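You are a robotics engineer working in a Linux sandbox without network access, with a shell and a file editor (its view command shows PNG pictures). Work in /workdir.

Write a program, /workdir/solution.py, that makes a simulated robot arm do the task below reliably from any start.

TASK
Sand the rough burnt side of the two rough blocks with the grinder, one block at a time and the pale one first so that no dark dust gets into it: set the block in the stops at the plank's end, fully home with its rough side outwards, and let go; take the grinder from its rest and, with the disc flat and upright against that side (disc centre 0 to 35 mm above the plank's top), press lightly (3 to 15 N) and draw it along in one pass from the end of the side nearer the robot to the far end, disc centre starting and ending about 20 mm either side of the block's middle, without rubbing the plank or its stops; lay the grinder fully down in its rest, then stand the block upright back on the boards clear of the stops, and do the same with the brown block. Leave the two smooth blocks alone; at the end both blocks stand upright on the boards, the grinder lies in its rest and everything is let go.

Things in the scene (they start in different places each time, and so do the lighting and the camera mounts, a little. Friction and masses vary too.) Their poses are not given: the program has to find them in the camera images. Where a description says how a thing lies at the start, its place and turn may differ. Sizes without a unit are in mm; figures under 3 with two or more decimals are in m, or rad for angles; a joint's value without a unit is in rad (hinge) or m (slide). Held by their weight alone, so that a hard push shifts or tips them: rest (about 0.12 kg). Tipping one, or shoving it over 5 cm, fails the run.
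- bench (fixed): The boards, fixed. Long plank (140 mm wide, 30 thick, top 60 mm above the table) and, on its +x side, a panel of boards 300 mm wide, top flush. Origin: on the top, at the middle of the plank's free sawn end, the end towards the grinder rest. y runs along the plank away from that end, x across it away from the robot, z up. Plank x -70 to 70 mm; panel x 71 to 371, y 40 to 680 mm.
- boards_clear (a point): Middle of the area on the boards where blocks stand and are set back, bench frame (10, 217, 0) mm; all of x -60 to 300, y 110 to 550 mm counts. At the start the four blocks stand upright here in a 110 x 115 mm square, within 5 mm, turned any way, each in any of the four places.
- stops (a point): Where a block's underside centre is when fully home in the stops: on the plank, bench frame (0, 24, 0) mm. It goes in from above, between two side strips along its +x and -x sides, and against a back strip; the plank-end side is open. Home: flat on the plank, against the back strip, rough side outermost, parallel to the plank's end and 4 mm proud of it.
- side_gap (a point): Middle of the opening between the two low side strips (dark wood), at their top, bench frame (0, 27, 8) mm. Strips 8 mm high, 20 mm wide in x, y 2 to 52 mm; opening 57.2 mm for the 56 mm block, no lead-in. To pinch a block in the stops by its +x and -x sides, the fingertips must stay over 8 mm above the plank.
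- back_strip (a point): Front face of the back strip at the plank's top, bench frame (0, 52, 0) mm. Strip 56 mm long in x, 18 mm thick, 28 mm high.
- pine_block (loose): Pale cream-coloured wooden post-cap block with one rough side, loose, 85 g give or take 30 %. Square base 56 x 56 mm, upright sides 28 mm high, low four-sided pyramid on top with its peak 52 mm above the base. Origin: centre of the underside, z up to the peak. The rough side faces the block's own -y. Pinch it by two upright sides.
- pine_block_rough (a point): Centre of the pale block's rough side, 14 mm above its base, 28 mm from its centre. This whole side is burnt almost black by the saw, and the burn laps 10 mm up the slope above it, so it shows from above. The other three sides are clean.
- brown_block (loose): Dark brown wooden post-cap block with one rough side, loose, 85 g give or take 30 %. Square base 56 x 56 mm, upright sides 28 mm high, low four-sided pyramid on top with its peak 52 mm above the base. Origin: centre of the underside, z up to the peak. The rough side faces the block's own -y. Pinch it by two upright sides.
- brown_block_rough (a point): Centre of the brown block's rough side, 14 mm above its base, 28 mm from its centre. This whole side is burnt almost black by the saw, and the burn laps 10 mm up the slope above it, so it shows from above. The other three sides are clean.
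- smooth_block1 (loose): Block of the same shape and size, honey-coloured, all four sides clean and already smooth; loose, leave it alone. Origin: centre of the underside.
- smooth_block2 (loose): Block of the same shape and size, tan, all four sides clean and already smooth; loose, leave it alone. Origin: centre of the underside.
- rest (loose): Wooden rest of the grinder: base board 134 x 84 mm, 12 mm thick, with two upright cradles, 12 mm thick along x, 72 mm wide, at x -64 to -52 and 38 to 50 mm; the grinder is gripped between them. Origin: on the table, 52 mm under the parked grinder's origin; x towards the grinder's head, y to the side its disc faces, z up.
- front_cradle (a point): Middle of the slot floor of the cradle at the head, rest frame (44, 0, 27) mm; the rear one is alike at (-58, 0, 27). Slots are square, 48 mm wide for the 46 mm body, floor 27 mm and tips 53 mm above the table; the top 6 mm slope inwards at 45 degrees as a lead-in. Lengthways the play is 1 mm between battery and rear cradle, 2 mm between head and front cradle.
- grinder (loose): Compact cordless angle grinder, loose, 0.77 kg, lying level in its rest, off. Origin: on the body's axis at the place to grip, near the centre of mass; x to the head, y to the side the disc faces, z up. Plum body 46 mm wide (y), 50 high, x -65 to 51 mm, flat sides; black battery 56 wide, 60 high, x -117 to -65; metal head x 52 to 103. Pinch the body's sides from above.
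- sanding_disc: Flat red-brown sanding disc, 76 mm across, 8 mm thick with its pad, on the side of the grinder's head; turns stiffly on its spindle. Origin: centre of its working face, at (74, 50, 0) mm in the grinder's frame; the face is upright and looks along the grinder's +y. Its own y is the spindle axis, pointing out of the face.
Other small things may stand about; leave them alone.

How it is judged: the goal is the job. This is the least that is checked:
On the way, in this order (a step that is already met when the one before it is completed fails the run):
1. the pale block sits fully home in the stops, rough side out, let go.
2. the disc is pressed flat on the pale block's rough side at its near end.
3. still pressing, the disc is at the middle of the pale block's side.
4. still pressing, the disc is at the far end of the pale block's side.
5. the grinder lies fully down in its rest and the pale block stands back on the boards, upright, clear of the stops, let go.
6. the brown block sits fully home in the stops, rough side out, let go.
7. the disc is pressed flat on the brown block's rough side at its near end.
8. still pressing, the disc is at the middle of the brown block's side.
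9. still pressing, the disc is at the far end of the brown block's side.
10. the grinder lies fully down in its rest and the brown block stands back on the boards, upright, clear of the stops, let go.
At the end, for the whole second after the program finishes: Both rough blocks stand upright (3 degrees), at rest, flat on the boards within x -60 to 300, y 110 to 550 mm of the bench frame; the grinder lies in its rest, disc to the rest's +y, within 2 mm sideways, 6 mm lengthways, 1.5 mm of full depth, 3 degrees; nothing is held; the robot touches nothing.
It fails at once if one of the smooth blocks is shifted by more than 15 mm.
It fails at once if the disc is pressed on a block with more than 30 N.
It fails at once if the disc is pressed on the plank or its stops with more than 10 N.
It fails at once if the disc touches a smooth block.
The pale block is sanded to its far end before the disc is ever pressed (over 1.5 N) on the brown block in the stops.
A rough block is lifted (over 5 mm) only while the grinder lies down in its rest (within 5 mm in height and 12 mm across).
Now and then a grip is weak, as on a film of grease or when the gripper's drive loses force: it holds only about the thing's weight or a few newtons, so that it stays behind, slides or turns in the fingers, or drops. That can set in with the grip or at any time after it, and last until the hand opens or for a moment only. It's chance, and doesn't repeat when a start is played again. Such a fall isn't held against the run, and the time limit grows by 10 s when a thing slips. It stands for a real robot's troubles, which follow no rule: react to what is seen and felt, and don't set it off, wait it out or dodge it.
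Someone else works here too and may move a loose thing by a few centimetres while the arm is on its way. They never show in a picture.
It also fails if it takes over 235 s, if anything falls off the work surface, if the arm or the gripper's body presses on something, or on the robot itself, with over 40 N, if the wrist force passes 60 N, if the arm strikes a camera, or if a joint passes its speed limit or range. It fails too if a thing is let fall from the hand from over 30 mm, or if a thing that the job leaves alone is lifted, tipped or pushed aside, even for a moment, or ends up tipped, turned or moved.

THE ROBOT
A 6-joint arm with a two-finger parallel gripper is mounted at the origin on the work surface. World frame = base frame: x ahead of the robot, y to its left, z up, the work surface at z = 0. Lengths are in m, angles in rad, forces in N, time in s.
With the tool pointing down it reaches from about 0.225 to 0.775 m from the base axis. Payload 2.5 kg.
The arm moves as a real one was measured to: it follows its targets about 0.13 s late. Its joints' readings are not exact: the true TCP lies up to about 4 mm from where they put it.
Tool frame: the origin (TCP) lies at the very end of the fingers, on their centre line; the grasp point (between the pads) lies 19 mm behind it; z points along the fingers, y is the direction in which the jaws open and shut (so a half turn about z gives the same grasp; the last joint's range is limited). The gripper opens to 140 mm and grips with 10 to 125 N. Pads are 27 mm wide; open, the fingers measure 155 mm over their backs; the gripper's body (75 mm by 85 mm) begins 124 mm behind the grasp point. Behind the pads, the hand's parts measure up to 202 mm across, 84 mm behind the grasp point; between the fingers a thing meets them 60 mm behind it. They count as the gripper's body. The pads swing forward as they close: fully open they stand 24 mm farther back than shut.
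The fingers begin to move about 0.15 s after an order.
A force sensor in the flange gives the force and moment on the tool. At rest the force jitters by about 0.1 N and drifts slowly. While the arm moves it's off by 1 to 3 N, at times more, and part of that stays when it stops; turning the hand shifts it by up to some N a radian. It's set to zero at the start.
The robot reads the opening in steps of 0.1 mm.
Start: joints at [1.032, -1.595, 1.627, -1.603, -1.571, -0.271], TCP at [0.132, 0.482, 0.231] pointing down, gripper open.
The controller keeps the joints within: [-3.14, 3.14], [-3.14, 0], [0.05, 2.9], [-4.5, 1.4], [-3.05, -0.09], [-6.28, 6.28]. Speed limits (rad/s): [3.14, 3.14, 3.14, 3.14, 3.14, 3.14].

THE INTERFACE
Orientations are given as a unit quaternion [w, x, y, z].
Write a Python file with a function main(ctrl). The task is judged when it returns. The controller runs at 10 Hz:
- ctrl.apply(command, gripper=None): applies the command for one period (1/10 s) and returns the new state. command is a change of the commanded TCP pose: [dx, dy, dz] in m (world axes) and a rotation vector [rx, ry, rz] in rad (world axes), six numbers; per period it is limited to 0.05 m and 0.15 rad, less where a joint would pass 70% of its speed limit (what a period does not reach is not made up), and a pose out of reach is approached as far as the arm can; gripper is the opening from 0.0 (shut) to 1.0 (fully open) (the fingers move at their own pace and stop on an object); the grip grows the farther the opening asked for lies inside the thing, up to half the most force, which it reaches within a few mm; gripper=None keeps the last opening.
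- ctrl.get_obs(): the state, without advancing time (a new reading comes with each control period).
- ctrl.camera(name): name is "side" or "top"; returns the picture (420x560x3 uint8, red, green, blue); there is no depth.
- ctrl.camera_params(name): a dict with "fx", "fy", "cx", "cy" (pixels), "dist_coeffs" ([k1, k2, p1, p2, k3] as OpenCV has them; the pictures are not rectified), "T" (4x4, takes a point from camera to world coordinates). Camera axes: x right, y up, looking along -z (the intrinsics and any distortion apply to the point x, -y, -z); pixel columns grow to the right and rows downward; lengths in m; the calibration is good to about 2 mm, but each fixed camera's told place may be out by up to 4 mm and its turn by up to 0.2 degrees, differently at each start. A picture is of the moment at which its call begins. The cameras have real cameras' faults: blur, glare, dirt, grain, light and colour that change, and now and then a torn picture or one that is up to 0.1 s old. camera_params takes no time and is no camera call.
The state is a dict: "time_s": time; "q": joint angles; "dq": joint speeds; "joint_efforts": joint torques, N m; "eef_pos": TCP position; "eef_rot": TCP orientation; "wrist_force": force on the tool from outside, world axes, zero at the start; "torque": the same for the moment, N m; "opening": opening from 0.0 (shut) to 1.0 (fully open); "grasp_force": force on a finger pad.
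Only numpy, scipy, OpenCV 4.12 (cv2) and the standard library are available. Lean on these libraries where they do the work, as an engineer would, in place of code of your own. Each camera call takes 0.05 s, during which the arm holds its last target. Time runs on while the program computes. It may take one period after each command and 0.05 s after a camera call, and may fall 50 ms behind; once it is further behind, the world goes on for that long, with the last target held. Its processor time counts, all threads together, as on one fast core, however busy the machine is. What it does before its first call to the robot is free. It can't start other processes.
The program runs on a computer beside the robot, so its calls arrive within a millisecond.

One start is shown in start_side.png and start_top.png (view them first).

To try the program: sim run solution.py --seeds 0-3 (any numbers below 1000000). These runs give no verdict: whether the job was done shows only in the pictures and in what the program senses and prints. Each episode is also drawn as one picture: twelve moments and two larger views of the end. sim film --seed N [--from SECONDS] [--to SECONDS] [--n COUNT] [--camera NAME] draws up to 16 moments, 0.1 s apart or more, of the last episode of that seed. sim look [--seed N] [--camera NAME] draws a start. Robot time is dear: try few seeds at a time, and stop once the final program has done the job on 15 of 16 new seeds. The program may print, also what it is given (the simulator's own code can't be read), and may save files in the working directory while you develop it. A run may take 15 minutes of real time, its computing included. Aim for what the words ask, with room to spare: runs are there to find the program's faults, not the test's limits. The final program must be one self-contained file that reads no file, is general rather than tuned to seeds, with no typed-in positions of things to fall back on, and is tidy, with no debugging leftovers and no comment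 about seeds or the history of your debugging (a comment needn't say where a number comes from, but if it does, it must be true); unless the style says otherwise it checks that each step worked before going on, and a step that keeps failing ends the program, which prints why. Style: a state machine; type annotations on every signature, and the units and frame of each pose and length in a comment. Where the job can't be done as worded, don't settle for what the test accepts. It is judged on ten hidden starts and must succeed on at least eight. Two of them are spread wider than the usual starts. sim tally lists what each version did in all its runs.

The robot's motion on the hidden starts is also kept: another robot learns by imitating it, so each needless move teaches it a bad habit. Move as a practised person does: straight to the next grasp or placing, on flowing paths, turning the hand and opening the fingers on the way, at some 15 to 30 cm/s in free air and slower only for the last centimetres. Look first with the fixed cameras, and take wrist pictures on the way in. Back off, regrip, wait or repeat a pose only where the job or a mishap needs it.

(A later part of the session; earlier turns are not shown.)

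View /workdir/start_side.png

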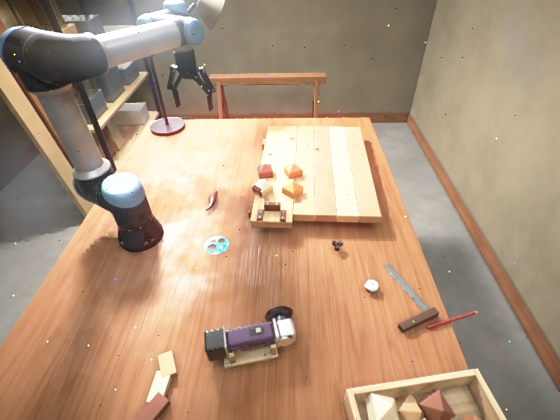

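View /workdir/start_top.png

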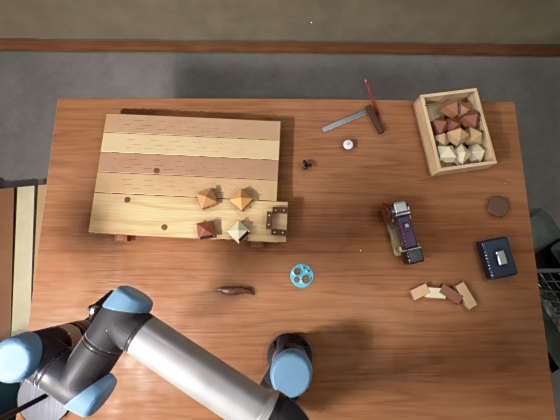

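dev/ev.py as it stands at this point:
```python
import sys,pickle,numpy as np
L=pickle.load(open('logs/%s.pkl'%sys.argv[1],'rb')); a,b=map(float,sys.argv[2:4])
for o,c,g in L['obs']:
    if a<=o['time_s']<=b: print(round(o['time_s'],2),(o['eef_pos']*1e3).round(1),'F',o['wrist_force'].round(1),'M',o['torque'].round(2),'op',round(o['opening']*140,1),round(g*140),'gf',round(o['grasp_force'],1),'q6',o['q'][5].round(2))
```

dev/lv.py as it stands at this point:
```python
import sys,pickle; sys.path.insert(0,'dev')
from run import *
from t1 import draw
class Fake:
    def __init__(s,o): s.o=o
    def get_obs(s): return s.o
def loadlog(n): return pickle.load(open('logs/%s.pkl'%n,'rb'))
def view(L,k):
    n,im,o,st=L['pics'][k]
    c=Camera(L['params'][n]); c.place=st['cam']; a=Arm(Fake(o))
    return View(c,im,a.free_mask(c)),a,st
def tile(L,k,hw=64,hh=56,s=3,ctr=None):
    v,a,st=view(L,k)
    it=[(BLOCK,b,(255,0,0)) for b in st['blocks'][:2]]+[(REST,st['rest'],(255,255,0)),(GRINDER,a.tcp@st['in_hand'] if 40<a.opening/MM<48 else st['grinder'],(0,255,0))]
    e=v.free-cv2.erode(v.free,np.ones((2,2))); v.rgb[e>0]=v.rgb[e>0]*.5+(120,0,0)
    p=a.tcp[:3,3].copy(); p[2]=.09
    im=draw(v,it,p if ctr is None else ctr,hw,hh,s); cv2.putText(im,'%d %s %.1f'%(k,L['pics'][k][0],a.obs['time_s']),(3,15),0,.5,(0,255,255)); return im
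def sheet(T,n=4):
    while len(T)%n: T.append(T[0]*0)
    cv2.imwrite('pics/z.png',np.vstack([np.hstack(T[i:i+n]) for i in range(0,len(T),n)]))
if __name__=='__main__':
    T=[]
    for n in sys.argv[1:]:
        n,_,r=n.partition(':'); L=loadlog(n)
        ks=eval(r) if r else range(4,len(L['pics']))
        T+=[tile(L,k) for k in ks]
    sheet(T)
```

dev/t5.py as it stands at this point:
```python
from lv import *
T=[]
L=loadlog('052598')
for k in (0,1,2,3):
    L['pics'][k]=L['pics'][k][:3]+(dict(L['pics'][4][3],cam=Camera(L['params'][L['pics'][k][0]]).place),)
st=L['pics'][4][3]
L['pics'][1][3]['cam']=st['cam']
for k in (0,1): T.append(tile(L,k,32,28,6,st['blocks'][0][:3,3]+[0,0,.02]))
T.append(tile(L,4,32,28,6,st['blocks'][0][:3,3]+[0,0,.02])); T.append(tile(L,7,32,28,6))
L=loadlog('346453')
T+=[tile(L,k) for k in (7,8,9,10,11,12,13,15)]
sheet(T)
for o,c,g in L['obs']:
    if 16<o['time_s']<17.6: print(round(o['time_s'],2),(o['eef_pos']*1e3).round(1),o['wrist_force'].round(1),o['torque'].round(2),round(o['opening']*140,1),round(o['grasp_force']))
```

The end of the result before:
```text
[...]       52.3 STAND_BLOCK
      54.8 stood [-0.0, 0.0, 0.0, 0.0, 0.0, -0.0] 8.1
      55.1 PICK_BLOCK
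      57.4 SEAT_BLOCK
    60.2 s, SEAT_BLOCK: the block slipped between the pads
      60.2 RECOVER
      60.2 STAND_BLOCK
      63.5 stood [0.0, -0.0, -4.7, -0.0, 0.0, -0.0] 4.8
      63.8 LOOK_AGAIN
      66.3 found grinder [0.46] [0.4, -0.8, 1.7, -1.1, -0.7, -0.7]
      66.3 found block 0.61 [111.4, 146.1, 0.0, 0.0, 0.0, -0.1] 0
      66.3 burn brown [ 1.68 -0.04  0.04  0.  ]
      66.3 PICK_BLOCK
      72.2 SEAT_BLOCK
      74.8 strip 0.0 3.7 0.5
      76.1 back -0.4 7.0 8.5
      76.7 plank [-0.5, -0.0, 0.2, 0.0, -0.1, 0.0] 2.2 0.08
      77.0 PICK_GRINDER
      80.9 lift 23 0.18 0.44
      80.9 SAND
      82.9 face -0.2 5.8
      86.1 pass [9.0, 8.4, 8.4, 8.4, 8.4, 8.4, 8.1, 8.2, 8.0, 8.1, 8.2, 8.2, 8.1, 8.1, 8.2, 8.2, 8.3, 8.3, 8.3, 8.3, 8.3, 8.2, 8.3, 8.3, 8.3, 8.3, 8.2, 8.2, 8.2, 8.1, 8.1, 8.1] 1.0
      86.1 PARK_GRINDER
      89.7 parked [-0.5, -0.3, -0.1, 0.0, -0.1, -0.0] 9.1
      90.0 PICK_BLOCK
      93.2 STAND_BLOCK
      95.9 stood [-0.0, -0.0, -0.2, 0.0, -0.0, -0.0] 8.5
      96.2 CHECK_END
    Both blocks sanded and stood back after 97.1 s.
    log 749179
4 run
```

```bash
cd /workdir; python3 dev/ev.py 052598 14.2 16.6; python3 dev/ev.py 052598 28.6 34.8 | awk 'NR%4==0';  python3 dev/ev.py 753980 57.2 63.6 | awk 'NR%4==0'; python3 dev/ev.py 749179 4.2 5.4;python3 dev/ev.py 749179 57.2 60.4 | awk 'NR%2==0'; cat > dev/t5.py <<'E'
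from lv import *
L=loadlog('052598'); st=L['pics'][4][3]
print([(k,p[0],round(p[2]['time_s'],1)) for k,p in enumerate(L['pics'][:24])])
T=[tile(L,k,48,42,4,st['grinder'][:3,3]) for k in (5,6,7,8,10,11,12,13,16,17,18,19)]
sheet(T)
E
python3 dev/t5.py
```

View /workdir/pics/z.png

```text
14.22 [ 545.4 -203.4   35.3] F [-4.   0.7  0.2] M [ 0.   -0.01 -0.  ] op 76.0 76 gf 0.0 q6 -0.48
14.32 [ 545.3 -203.5   32.1] F [-5.4  0.8  0.1] M [-0.    0.02 -0.01] op 76.0 76 gf 0.0 q6 -0.48
14.42 [ 545.3 -203.4   30.6] F [-5.4  0.7 -0.2] M [-0.    0.01 -0.03] op 76.0 32 gf 0.0 q6 -0.48
14.52 [ 545.4 -203.5   30.1] F [-5.3  0.9 -0.2] M [ 0.    0.02 -0.02] op 66.1 32 gf 0.0 q6 -0.48
14.62 [ 545.7 -204.    30.6] F [-1.3  0.6 -0.5] M [-0.25 -0.92 -0.56] op 45.4 32 gf 60.1 q6 -0.48
14.72 [ 545.8 -204.    30.6] F [-4.9  0.1  7. ] M [-0.33  0.08 -0.11] op 45.4 32 gf 63.1 q6 -0.48
14.82 [ 545.8 -203.9   30.7] F [-4.9 -0.   6.9] M [-0.33  0.09 -0.11] op 45.4 66 gf 63.1 q6 -0.48
14.92 [ 545.4 -203.6   30.2] F [-5.3  1.7  0.3] M [ 0.01  0.   -0.03] op 55.3 66 gf 0.0 q6 -0.48
15.02 [ 545.4 -203.5   30.1] F [-5.2  0.6  0.5] M [ 0.01  0.01 -0.02] op 66.0 32 gf 0.0 q6 -0.48
15.12 [ 545.4 -203.5   30. ] F [-5.4  0.9  0.4] M [-0.01 -0.   -0.02] op 56.1 32 gf 0.0 q6 -0.48
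15.22 [ 545.6 -203.8   30.4] F [-4.6  0.1  3.6] M [-0.25 -0.02  0.03] op 45.6 32 gf 64.0 q6 -0.48
15.32 [ 545.7 -203.8   30.4] F [-4.3  0.2  3.3] M [-0.29  0.02  0.03] op 45.6 32 gf 64.0 q6 -0.48
15.42 [ 545.6 -203.7   30.3] F [-4.4 -0.   3.4] M [-0.28  0.01  0.03] op 45.6 66 gf 64.0 q6 -0.48
15.52 [ 545.4 -203.5   30.1] F [-4.5  1.  -0.2] M [ 0.01  0.02 -0.02] op 55.5 66 gf 0.0 q6 -0.48
15.62 [ 545.4 -203.5   30. ] F [-4.5  0.8 -0.4] M [-0.    0.   -0.01] op 66.0 32 gf 0.0 q6 -0.48
15.72 [ 545.4 -203.5   30. ] F [-4.4  0.8 -0.6] M [-0.    0.01 -0.02] op 56.1 32 gf 0.0 q6 -0.48
15.82 [ 545.6 -203.7   30.4] F [-4.4  0.1  2.8] M [-0.2  -0.01  0.04] op 45.8 32 gf 64.0 q6 -0.48
15.92 [ 545.6 -203.8   30.4] F [-4.5  0.3  2.9] M [-0.23  0.01  0.04] op 45.8 32 gf 64.0 q6 -0.48
16.02 [ 545.5 -203.6   30.5] F [-4.1  0.  -4.6] M [-0.24 -0.25 -0.01] op 45.7 32 gf 63.2 q6 -0.48
16.12 [ 544.8 -203.1   31.7] F [-4.9 -0.3 -9.3] M [-0.13  0.1  -0.02] op 45.7 32 gf 62.9 q6 -0.48
16.22 [ 544.7 -203.1   36.2] F [-5.4  0.4 -8.6] M [-0.11  0.04 -0.01] op 45.7 32 gf 62.9 q6 -0.48
16.32 [ 544.8 -203.1   43.4] F [-3.9  1.3 -8.4] M [-0.06  0.06 -0.01] op 45.7 32 gf 62.9 q6 -0.48
16.42 [ 544.8 -203.1   52.8] F [-4.8  0.6 -8. ] M [-0.03  0.03 -0.02] op 45.7 32 gf 62.9 q6 -0.48
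16.57 [ 544.3 -203.    65.1] F [-4.5  0.2 -9.1] M [-0.08 -0.12 -0.02] op 45.7 32 gf 62.9 q6 -0.49
28.91 [537.3 -70.1  73.6] F [-5.4  5.6  8.6] M [ 0.17  0.39 -0.1 ] op 52.9 42 gf 63.4 q6 1.11
29.31 [536.7 -69.9  87.9] F [-6.3  5.  -1.5] M [ 0.02  0.   -0.12] op 55.2 42 gf 15.6 q6 1.11
29.71 [541.8 -65.9 128.5] F [-4.9  4.3 -0.6] M [-0.08  0.11 -0.11] op 55.2 42 gf 15.6 q6 1.12
30.11 [601.3 -13.9 139.8] F [-5.9  5.4 -0.4] M [-0.01  0.03 -0.11] op 55.2 42 gf 15.6 q6 1.24
30.51 [675.8  52.1 136.5] F [-4.6  5.2 -0.5] M [ 0.12 -0.09 -0.09] op 55.2 42 gf 15.6 q6 1.36
30.91 [695.3  70.  102.6] F [-4.5  5.4 -1.2] M [ 0.02 -0.   -0.09] op 55.2 42 gf 15.6 q6 1.39
31.31 [695.6  70.   92.2] F [-5.5  4.9 -0.5] M [ 0.01  0.03 -0.1 ] op 55.2 42 gf 15.6 q6 1.39
31.71 [695.6  70.   87.2] F [-5.9  5.8 -0.9] M [ 0.03  0.02 -0.11] op 55.2 42 gf 15.6 q6 1.39
32.11 [695.5  70.1  82. ] F [-5.4  5.5 -0.8] M [ 0.02 -0.   -0.11] op 55.2 42 gf 15.6 q6 1.39
32.51 [695.5  70.   76.9] F [-5.8  5.6  0.1] M [ 0.01  0.01 -0.12] op 55.2 42 gf 15.6 q6 1.39
32.91 [695.6  70.   73.5] F [-5.9  5.5  2.5] M [ 0.    0.19 -0.1 ] op 55.3 42 gf 15.4 q6 1.39
33.31 [695.7  70.   71.3] F [-6.   5.   2.6] M [-0.01  0.19 -0.09] op 55.3 42 gf 15.6 q6 1.39
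33.71 [695.7  70.   68.9] F [-5.8  5.8  1.7] M [ 0.01  0.16 -0.1 ] op 55.3 42 gf 15.6 q6 1.39
34.11 [695.7  70.   66.5] F [-5.8  5.4  1.7] M [ 0.03  0.15 -0.1 ] op 55.4 42 gf 15.6 q6 1.39
34.51 [695.7  70.   64.1] F [-11.9   6.4  28. ] M [ 0.21  2.87 -0.07] op 53.7 42 gf 60.2 q6 1.39
57.54 [538.6  16.7  73.6] F [-0.6  3.5  8.4] M [0.1  0.37 0.  ] op 52.9 42 gf 63.5 q6 1.44
57.94 [538.   16.8  87.9] F [ 0.4  3.  -1.6] M [-0.  0. -0.] op 55.3 42 gf 13.6 q6 1.44
58.34 [543.3  19.5 128.3] F [ 0.8  3.2 -0.7] M [-0.08  0.1   0.01] op 55.3 42 gf 13.7 q6 1.45
58.74 [606.8  55.5 139.8] F [0.5 2.5 0.5] M [-0.03 -0.   -0.  ] op 55.3 42 gf 13.7 q6 1.53
59.14 [691.  103.7 139.4] F [1.8 3.9 1.3] M [ 0.03 -0.1   0.01] op 55.3 42 gf 13.7 q6 1.62
59.54 [728.2 125.5 110.7] F [-0.3  3.1 -0.6] M [-0.01 -0.03  0.  ] op 55.3 42 gf 13.7 q6 1.65
59.94 [728.8 125.8  93.4] F [0.6 2.7 0.1] M [-0.01 -0.01  0.01] op 55.3 42 gf 13.6 q6 1.65
60.34 [728.8 125.8  88.3] F [-0.5  3.2 -0.1] M [-0.02 -0.02  0.  ] op 55.3 42 gf 13.7 q6 1.65
60.74 [728.8 125.8  83.2] F [ 0.3  3.7 -0.3] M [-0.02 -0.01  0.01] op 55.3 42 gf 13.7 q6 1.65
61.14 [728.8 125.8  78.2] F [0.8 2.8 0.5] M [-0.02 -0.02  0.01] op 55.3 42 gf 13.7 q6 1.65
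61.54 [728.8 125.8  74. ] F [0.3 3.1 0.1] M [-0.03 -0.01  0.  ] op 55.3 42 gf 13.6 q6 1.65
61.94 [728.9 125.9  71.7] F [-0.3  2.9  2.8] M [-0.01  0.12  0.  ] op 55.4 42 gf 13.7 q6 1.65
62.34 [728.9 125.9  69.4] F [-0.6  3.7  2.3] M [-0.02  0.11  0.  ] op 55.4 42 gf 13.7 q6 1.65
62.74 [728.9 125.8  66.9] F [0.4 3.5 1.6] M [-0.02  0.08  0.02] op 55.4 42 gf 13.7 q6 1.65
63.14 [729.  125.8  64.6] F [0.1 3.  1.2] M [-0.01  0.07  0.02] op 55.5 42 gf 13.7 q6 1.65
63.54 [729.3 125.8  63.9] F [0.2 3.5 0.5] M [-0.01  0.01  0.02] op 63.5 80 gf 0.0 q6 1.65
4.28 [491.5 163.   73.1] F [ 1.9 -2.7  0.2] M [-0.11 -0.06  0.1 ] op 70.1 42 gf 0.0 q6 -0.15
4.38 [492.1 163.1  73.6] F [ 1.4 -2.4  4.4] M [0.05 0.28 0.11] op 52.9 42 gf 63.7 q6 -0.15
4.48 [492.  163.1  73.5] F [ 0.9 -2.7  7.1] M [-0.06  0.26  0.11] op 52.9 42 gf 63.9 q6 -0.15
4.58 [491.7 163.   73.7] F [ 1.5 -3.4 -0.9] M [-0.12 -0.03  0.1 ] op 52.9 42 gf 63.2 q6 -0.15
4.68 [491.4 163.   76. ] F [ 0.7 -3.1 -1. ] M [-0.07 -0.05  0.09] op 55.7 42 gf 5.6 q6 -0.15
4.78 [491.5 163.   81.8] F [ 1.8 -3.2 -0.6] M [-0.09 -0.05  0.1 ] op 55.7 42 gf 4.4 q6 -0.15
4.88 [491.5 163.   90.9] F [ 1.6 -0.8  2.4] M [0.2  0.02 0.08] op 49.8 42 gf 3.0 q6 -0.15
4.98 [491.7 163.  103. ] F [ 1.4 -3.3 -1.5] M [-0.07 -0.04  0.08] op 42.1 42 gf 0.0 q6 -0.15
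5.08 [491.8 163.  115.6] F [ 2.2 -3.4 -0.6] M [-0.07 -0.06  0.09] op 42.0 42 gf 0.0 q6 -0.15
5.18 [491.8 163.  126.2] F [ 0.7 -3.7 -1.1] M [-0.05 -0.06  0.08] op 42.0 42 gf 0.0 q6 -0.15
5.28 [491.8 163.  133.7] F [ 1.3 -2.2 -0.2] M [-0.06 -0.05  0.08] op 42.0 42 gf 0.0 q6 -0.15
5.38 [491.7 163.  137.9] F [ 1.3 -2.4  0.2] M [-0.07 -0.03  0.06] op 42.0 68 gf 0.0 q6 -0.15
57.35 [645.6 173.6  73.6] F [-2.  -6.2  5.1] M [-0.19  0.25  0.23] op 52.9 42 gf 65.0 q6 1.42
57.55 [645.1 173.5  76. ] F [-0.8 -6.6 -0.9] M [-0.18  0.04  0.23] op 52.8 42 gf 64.4 q6 1.42
57.75 [645.2 173.6  90.8] F [-1.8 -7.  -1.6] M [-0.21  0.02  0.24] op 52.8 42 gf 64.4 q6 1.42
57.95 [645.2 173.3 115.5] F [-0.8 -6.2 -1.6] M [-0.17 -0.01  0.24] op 52.8 42 gf 64.4 q6 1.42
58.15 [641.9 168.2 133.7] F [-0.2 -5.8 -0.4] M [-0.12 -0.05  0.17] op 52.8 42 gf 64.4 q6 1.32
58.35 [633.8 155.4 139.5] F [ 0.8 -6.9  0.6] M [-0.15 -0.02  0.23] op 52.8 42 gf 64.4 q6 1.08
58.55 [623.7 139.5 140.3] F [ 0.8 -5.1 -0.4] M [-0.15 -0.11  0.19] op 55.2 42 gf 19.7 q6 0.79
58.75 [613.4 123.4 140.6] F [ 1.9 -5.7  0.3] M [-0.11 -0.14  0.14] op 52.2 42 gf 69.3 q6 0.48
58.95 [603.3 107.3 141. ] F [ 0.2 -4.5 -0.9] M [-0.1  -0.19  0.15] op 52.2 42 gf 69.4 q6 0.18
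59.15 [593.   91.2 141.3] F [ 1.3 -2.  -1.3] M [-0.06 -0.2   0.08] op 52.2 42 gf 69.4 q6 -0.13
59.35 [582.8  75.1 141.8] F [ 0.5 -2.4 -1.7] M [-0.07 -0.25  0.09] op 52.2 42 gf 69.4 q6 -0.43
59.55 [572.6  59.  142. ] F [-0.  -2.4 -1.6] M [-0.04 -0.25  0.05] op 52.2 42 gf 69.4 q6 -0.74
59.75 [562.4  42.9 142.4] F [ 1.3  0.1 -1.7] M [ 0.01 -0.27  0.03] op 52.2 42 gf 69.4 q6 -1.04
59.95 [552.1  26.8 142.8] F [ 0.4 -0.  -1.8] M [ 0.04 -0.29  0.04] op 52.2 42 gf 69.4 q6 -1.35
60.15 [543.2  12.6 140.2] F [-0.3  2.  -0.2] M [-0.01 -0.26  0.03] op 52.2 42 gf 69.4 q6 -1.62
60.35 [538.7   5.6 127.2] F [-0.2 -0.1  0.1] M [-0.06 -0.26 -0.  ] op 52.2 42 gf 69.4 q6 -1.75
[(0, 'top', 0.0), (1, 'side', 0.0), (2, 'top', 0.0), (3, 'side', 0.0), (4, 'side', 3.2), (5, 'side', 13.2), (6, 'side', 16.4), (7, 'side', 17.6), (8, 'top', 21.9), (9, 'side', 21.9), (10, 'side', 23.2), (11, 'side', 27.5), (12, 'top', 37.8), (13, 'side', 37.8), (14, 'top', 37.8), (15, 'side', 37.8), (16, 'top', 39.6), (17, 'side', 39.6), (18, 'top', 39.6), (19, 'side', 39.6), (20, 'side', 48.1), (21, 'side', 48.1), (22, 'top', 55.8), (23, 'side', 55.8)]
```

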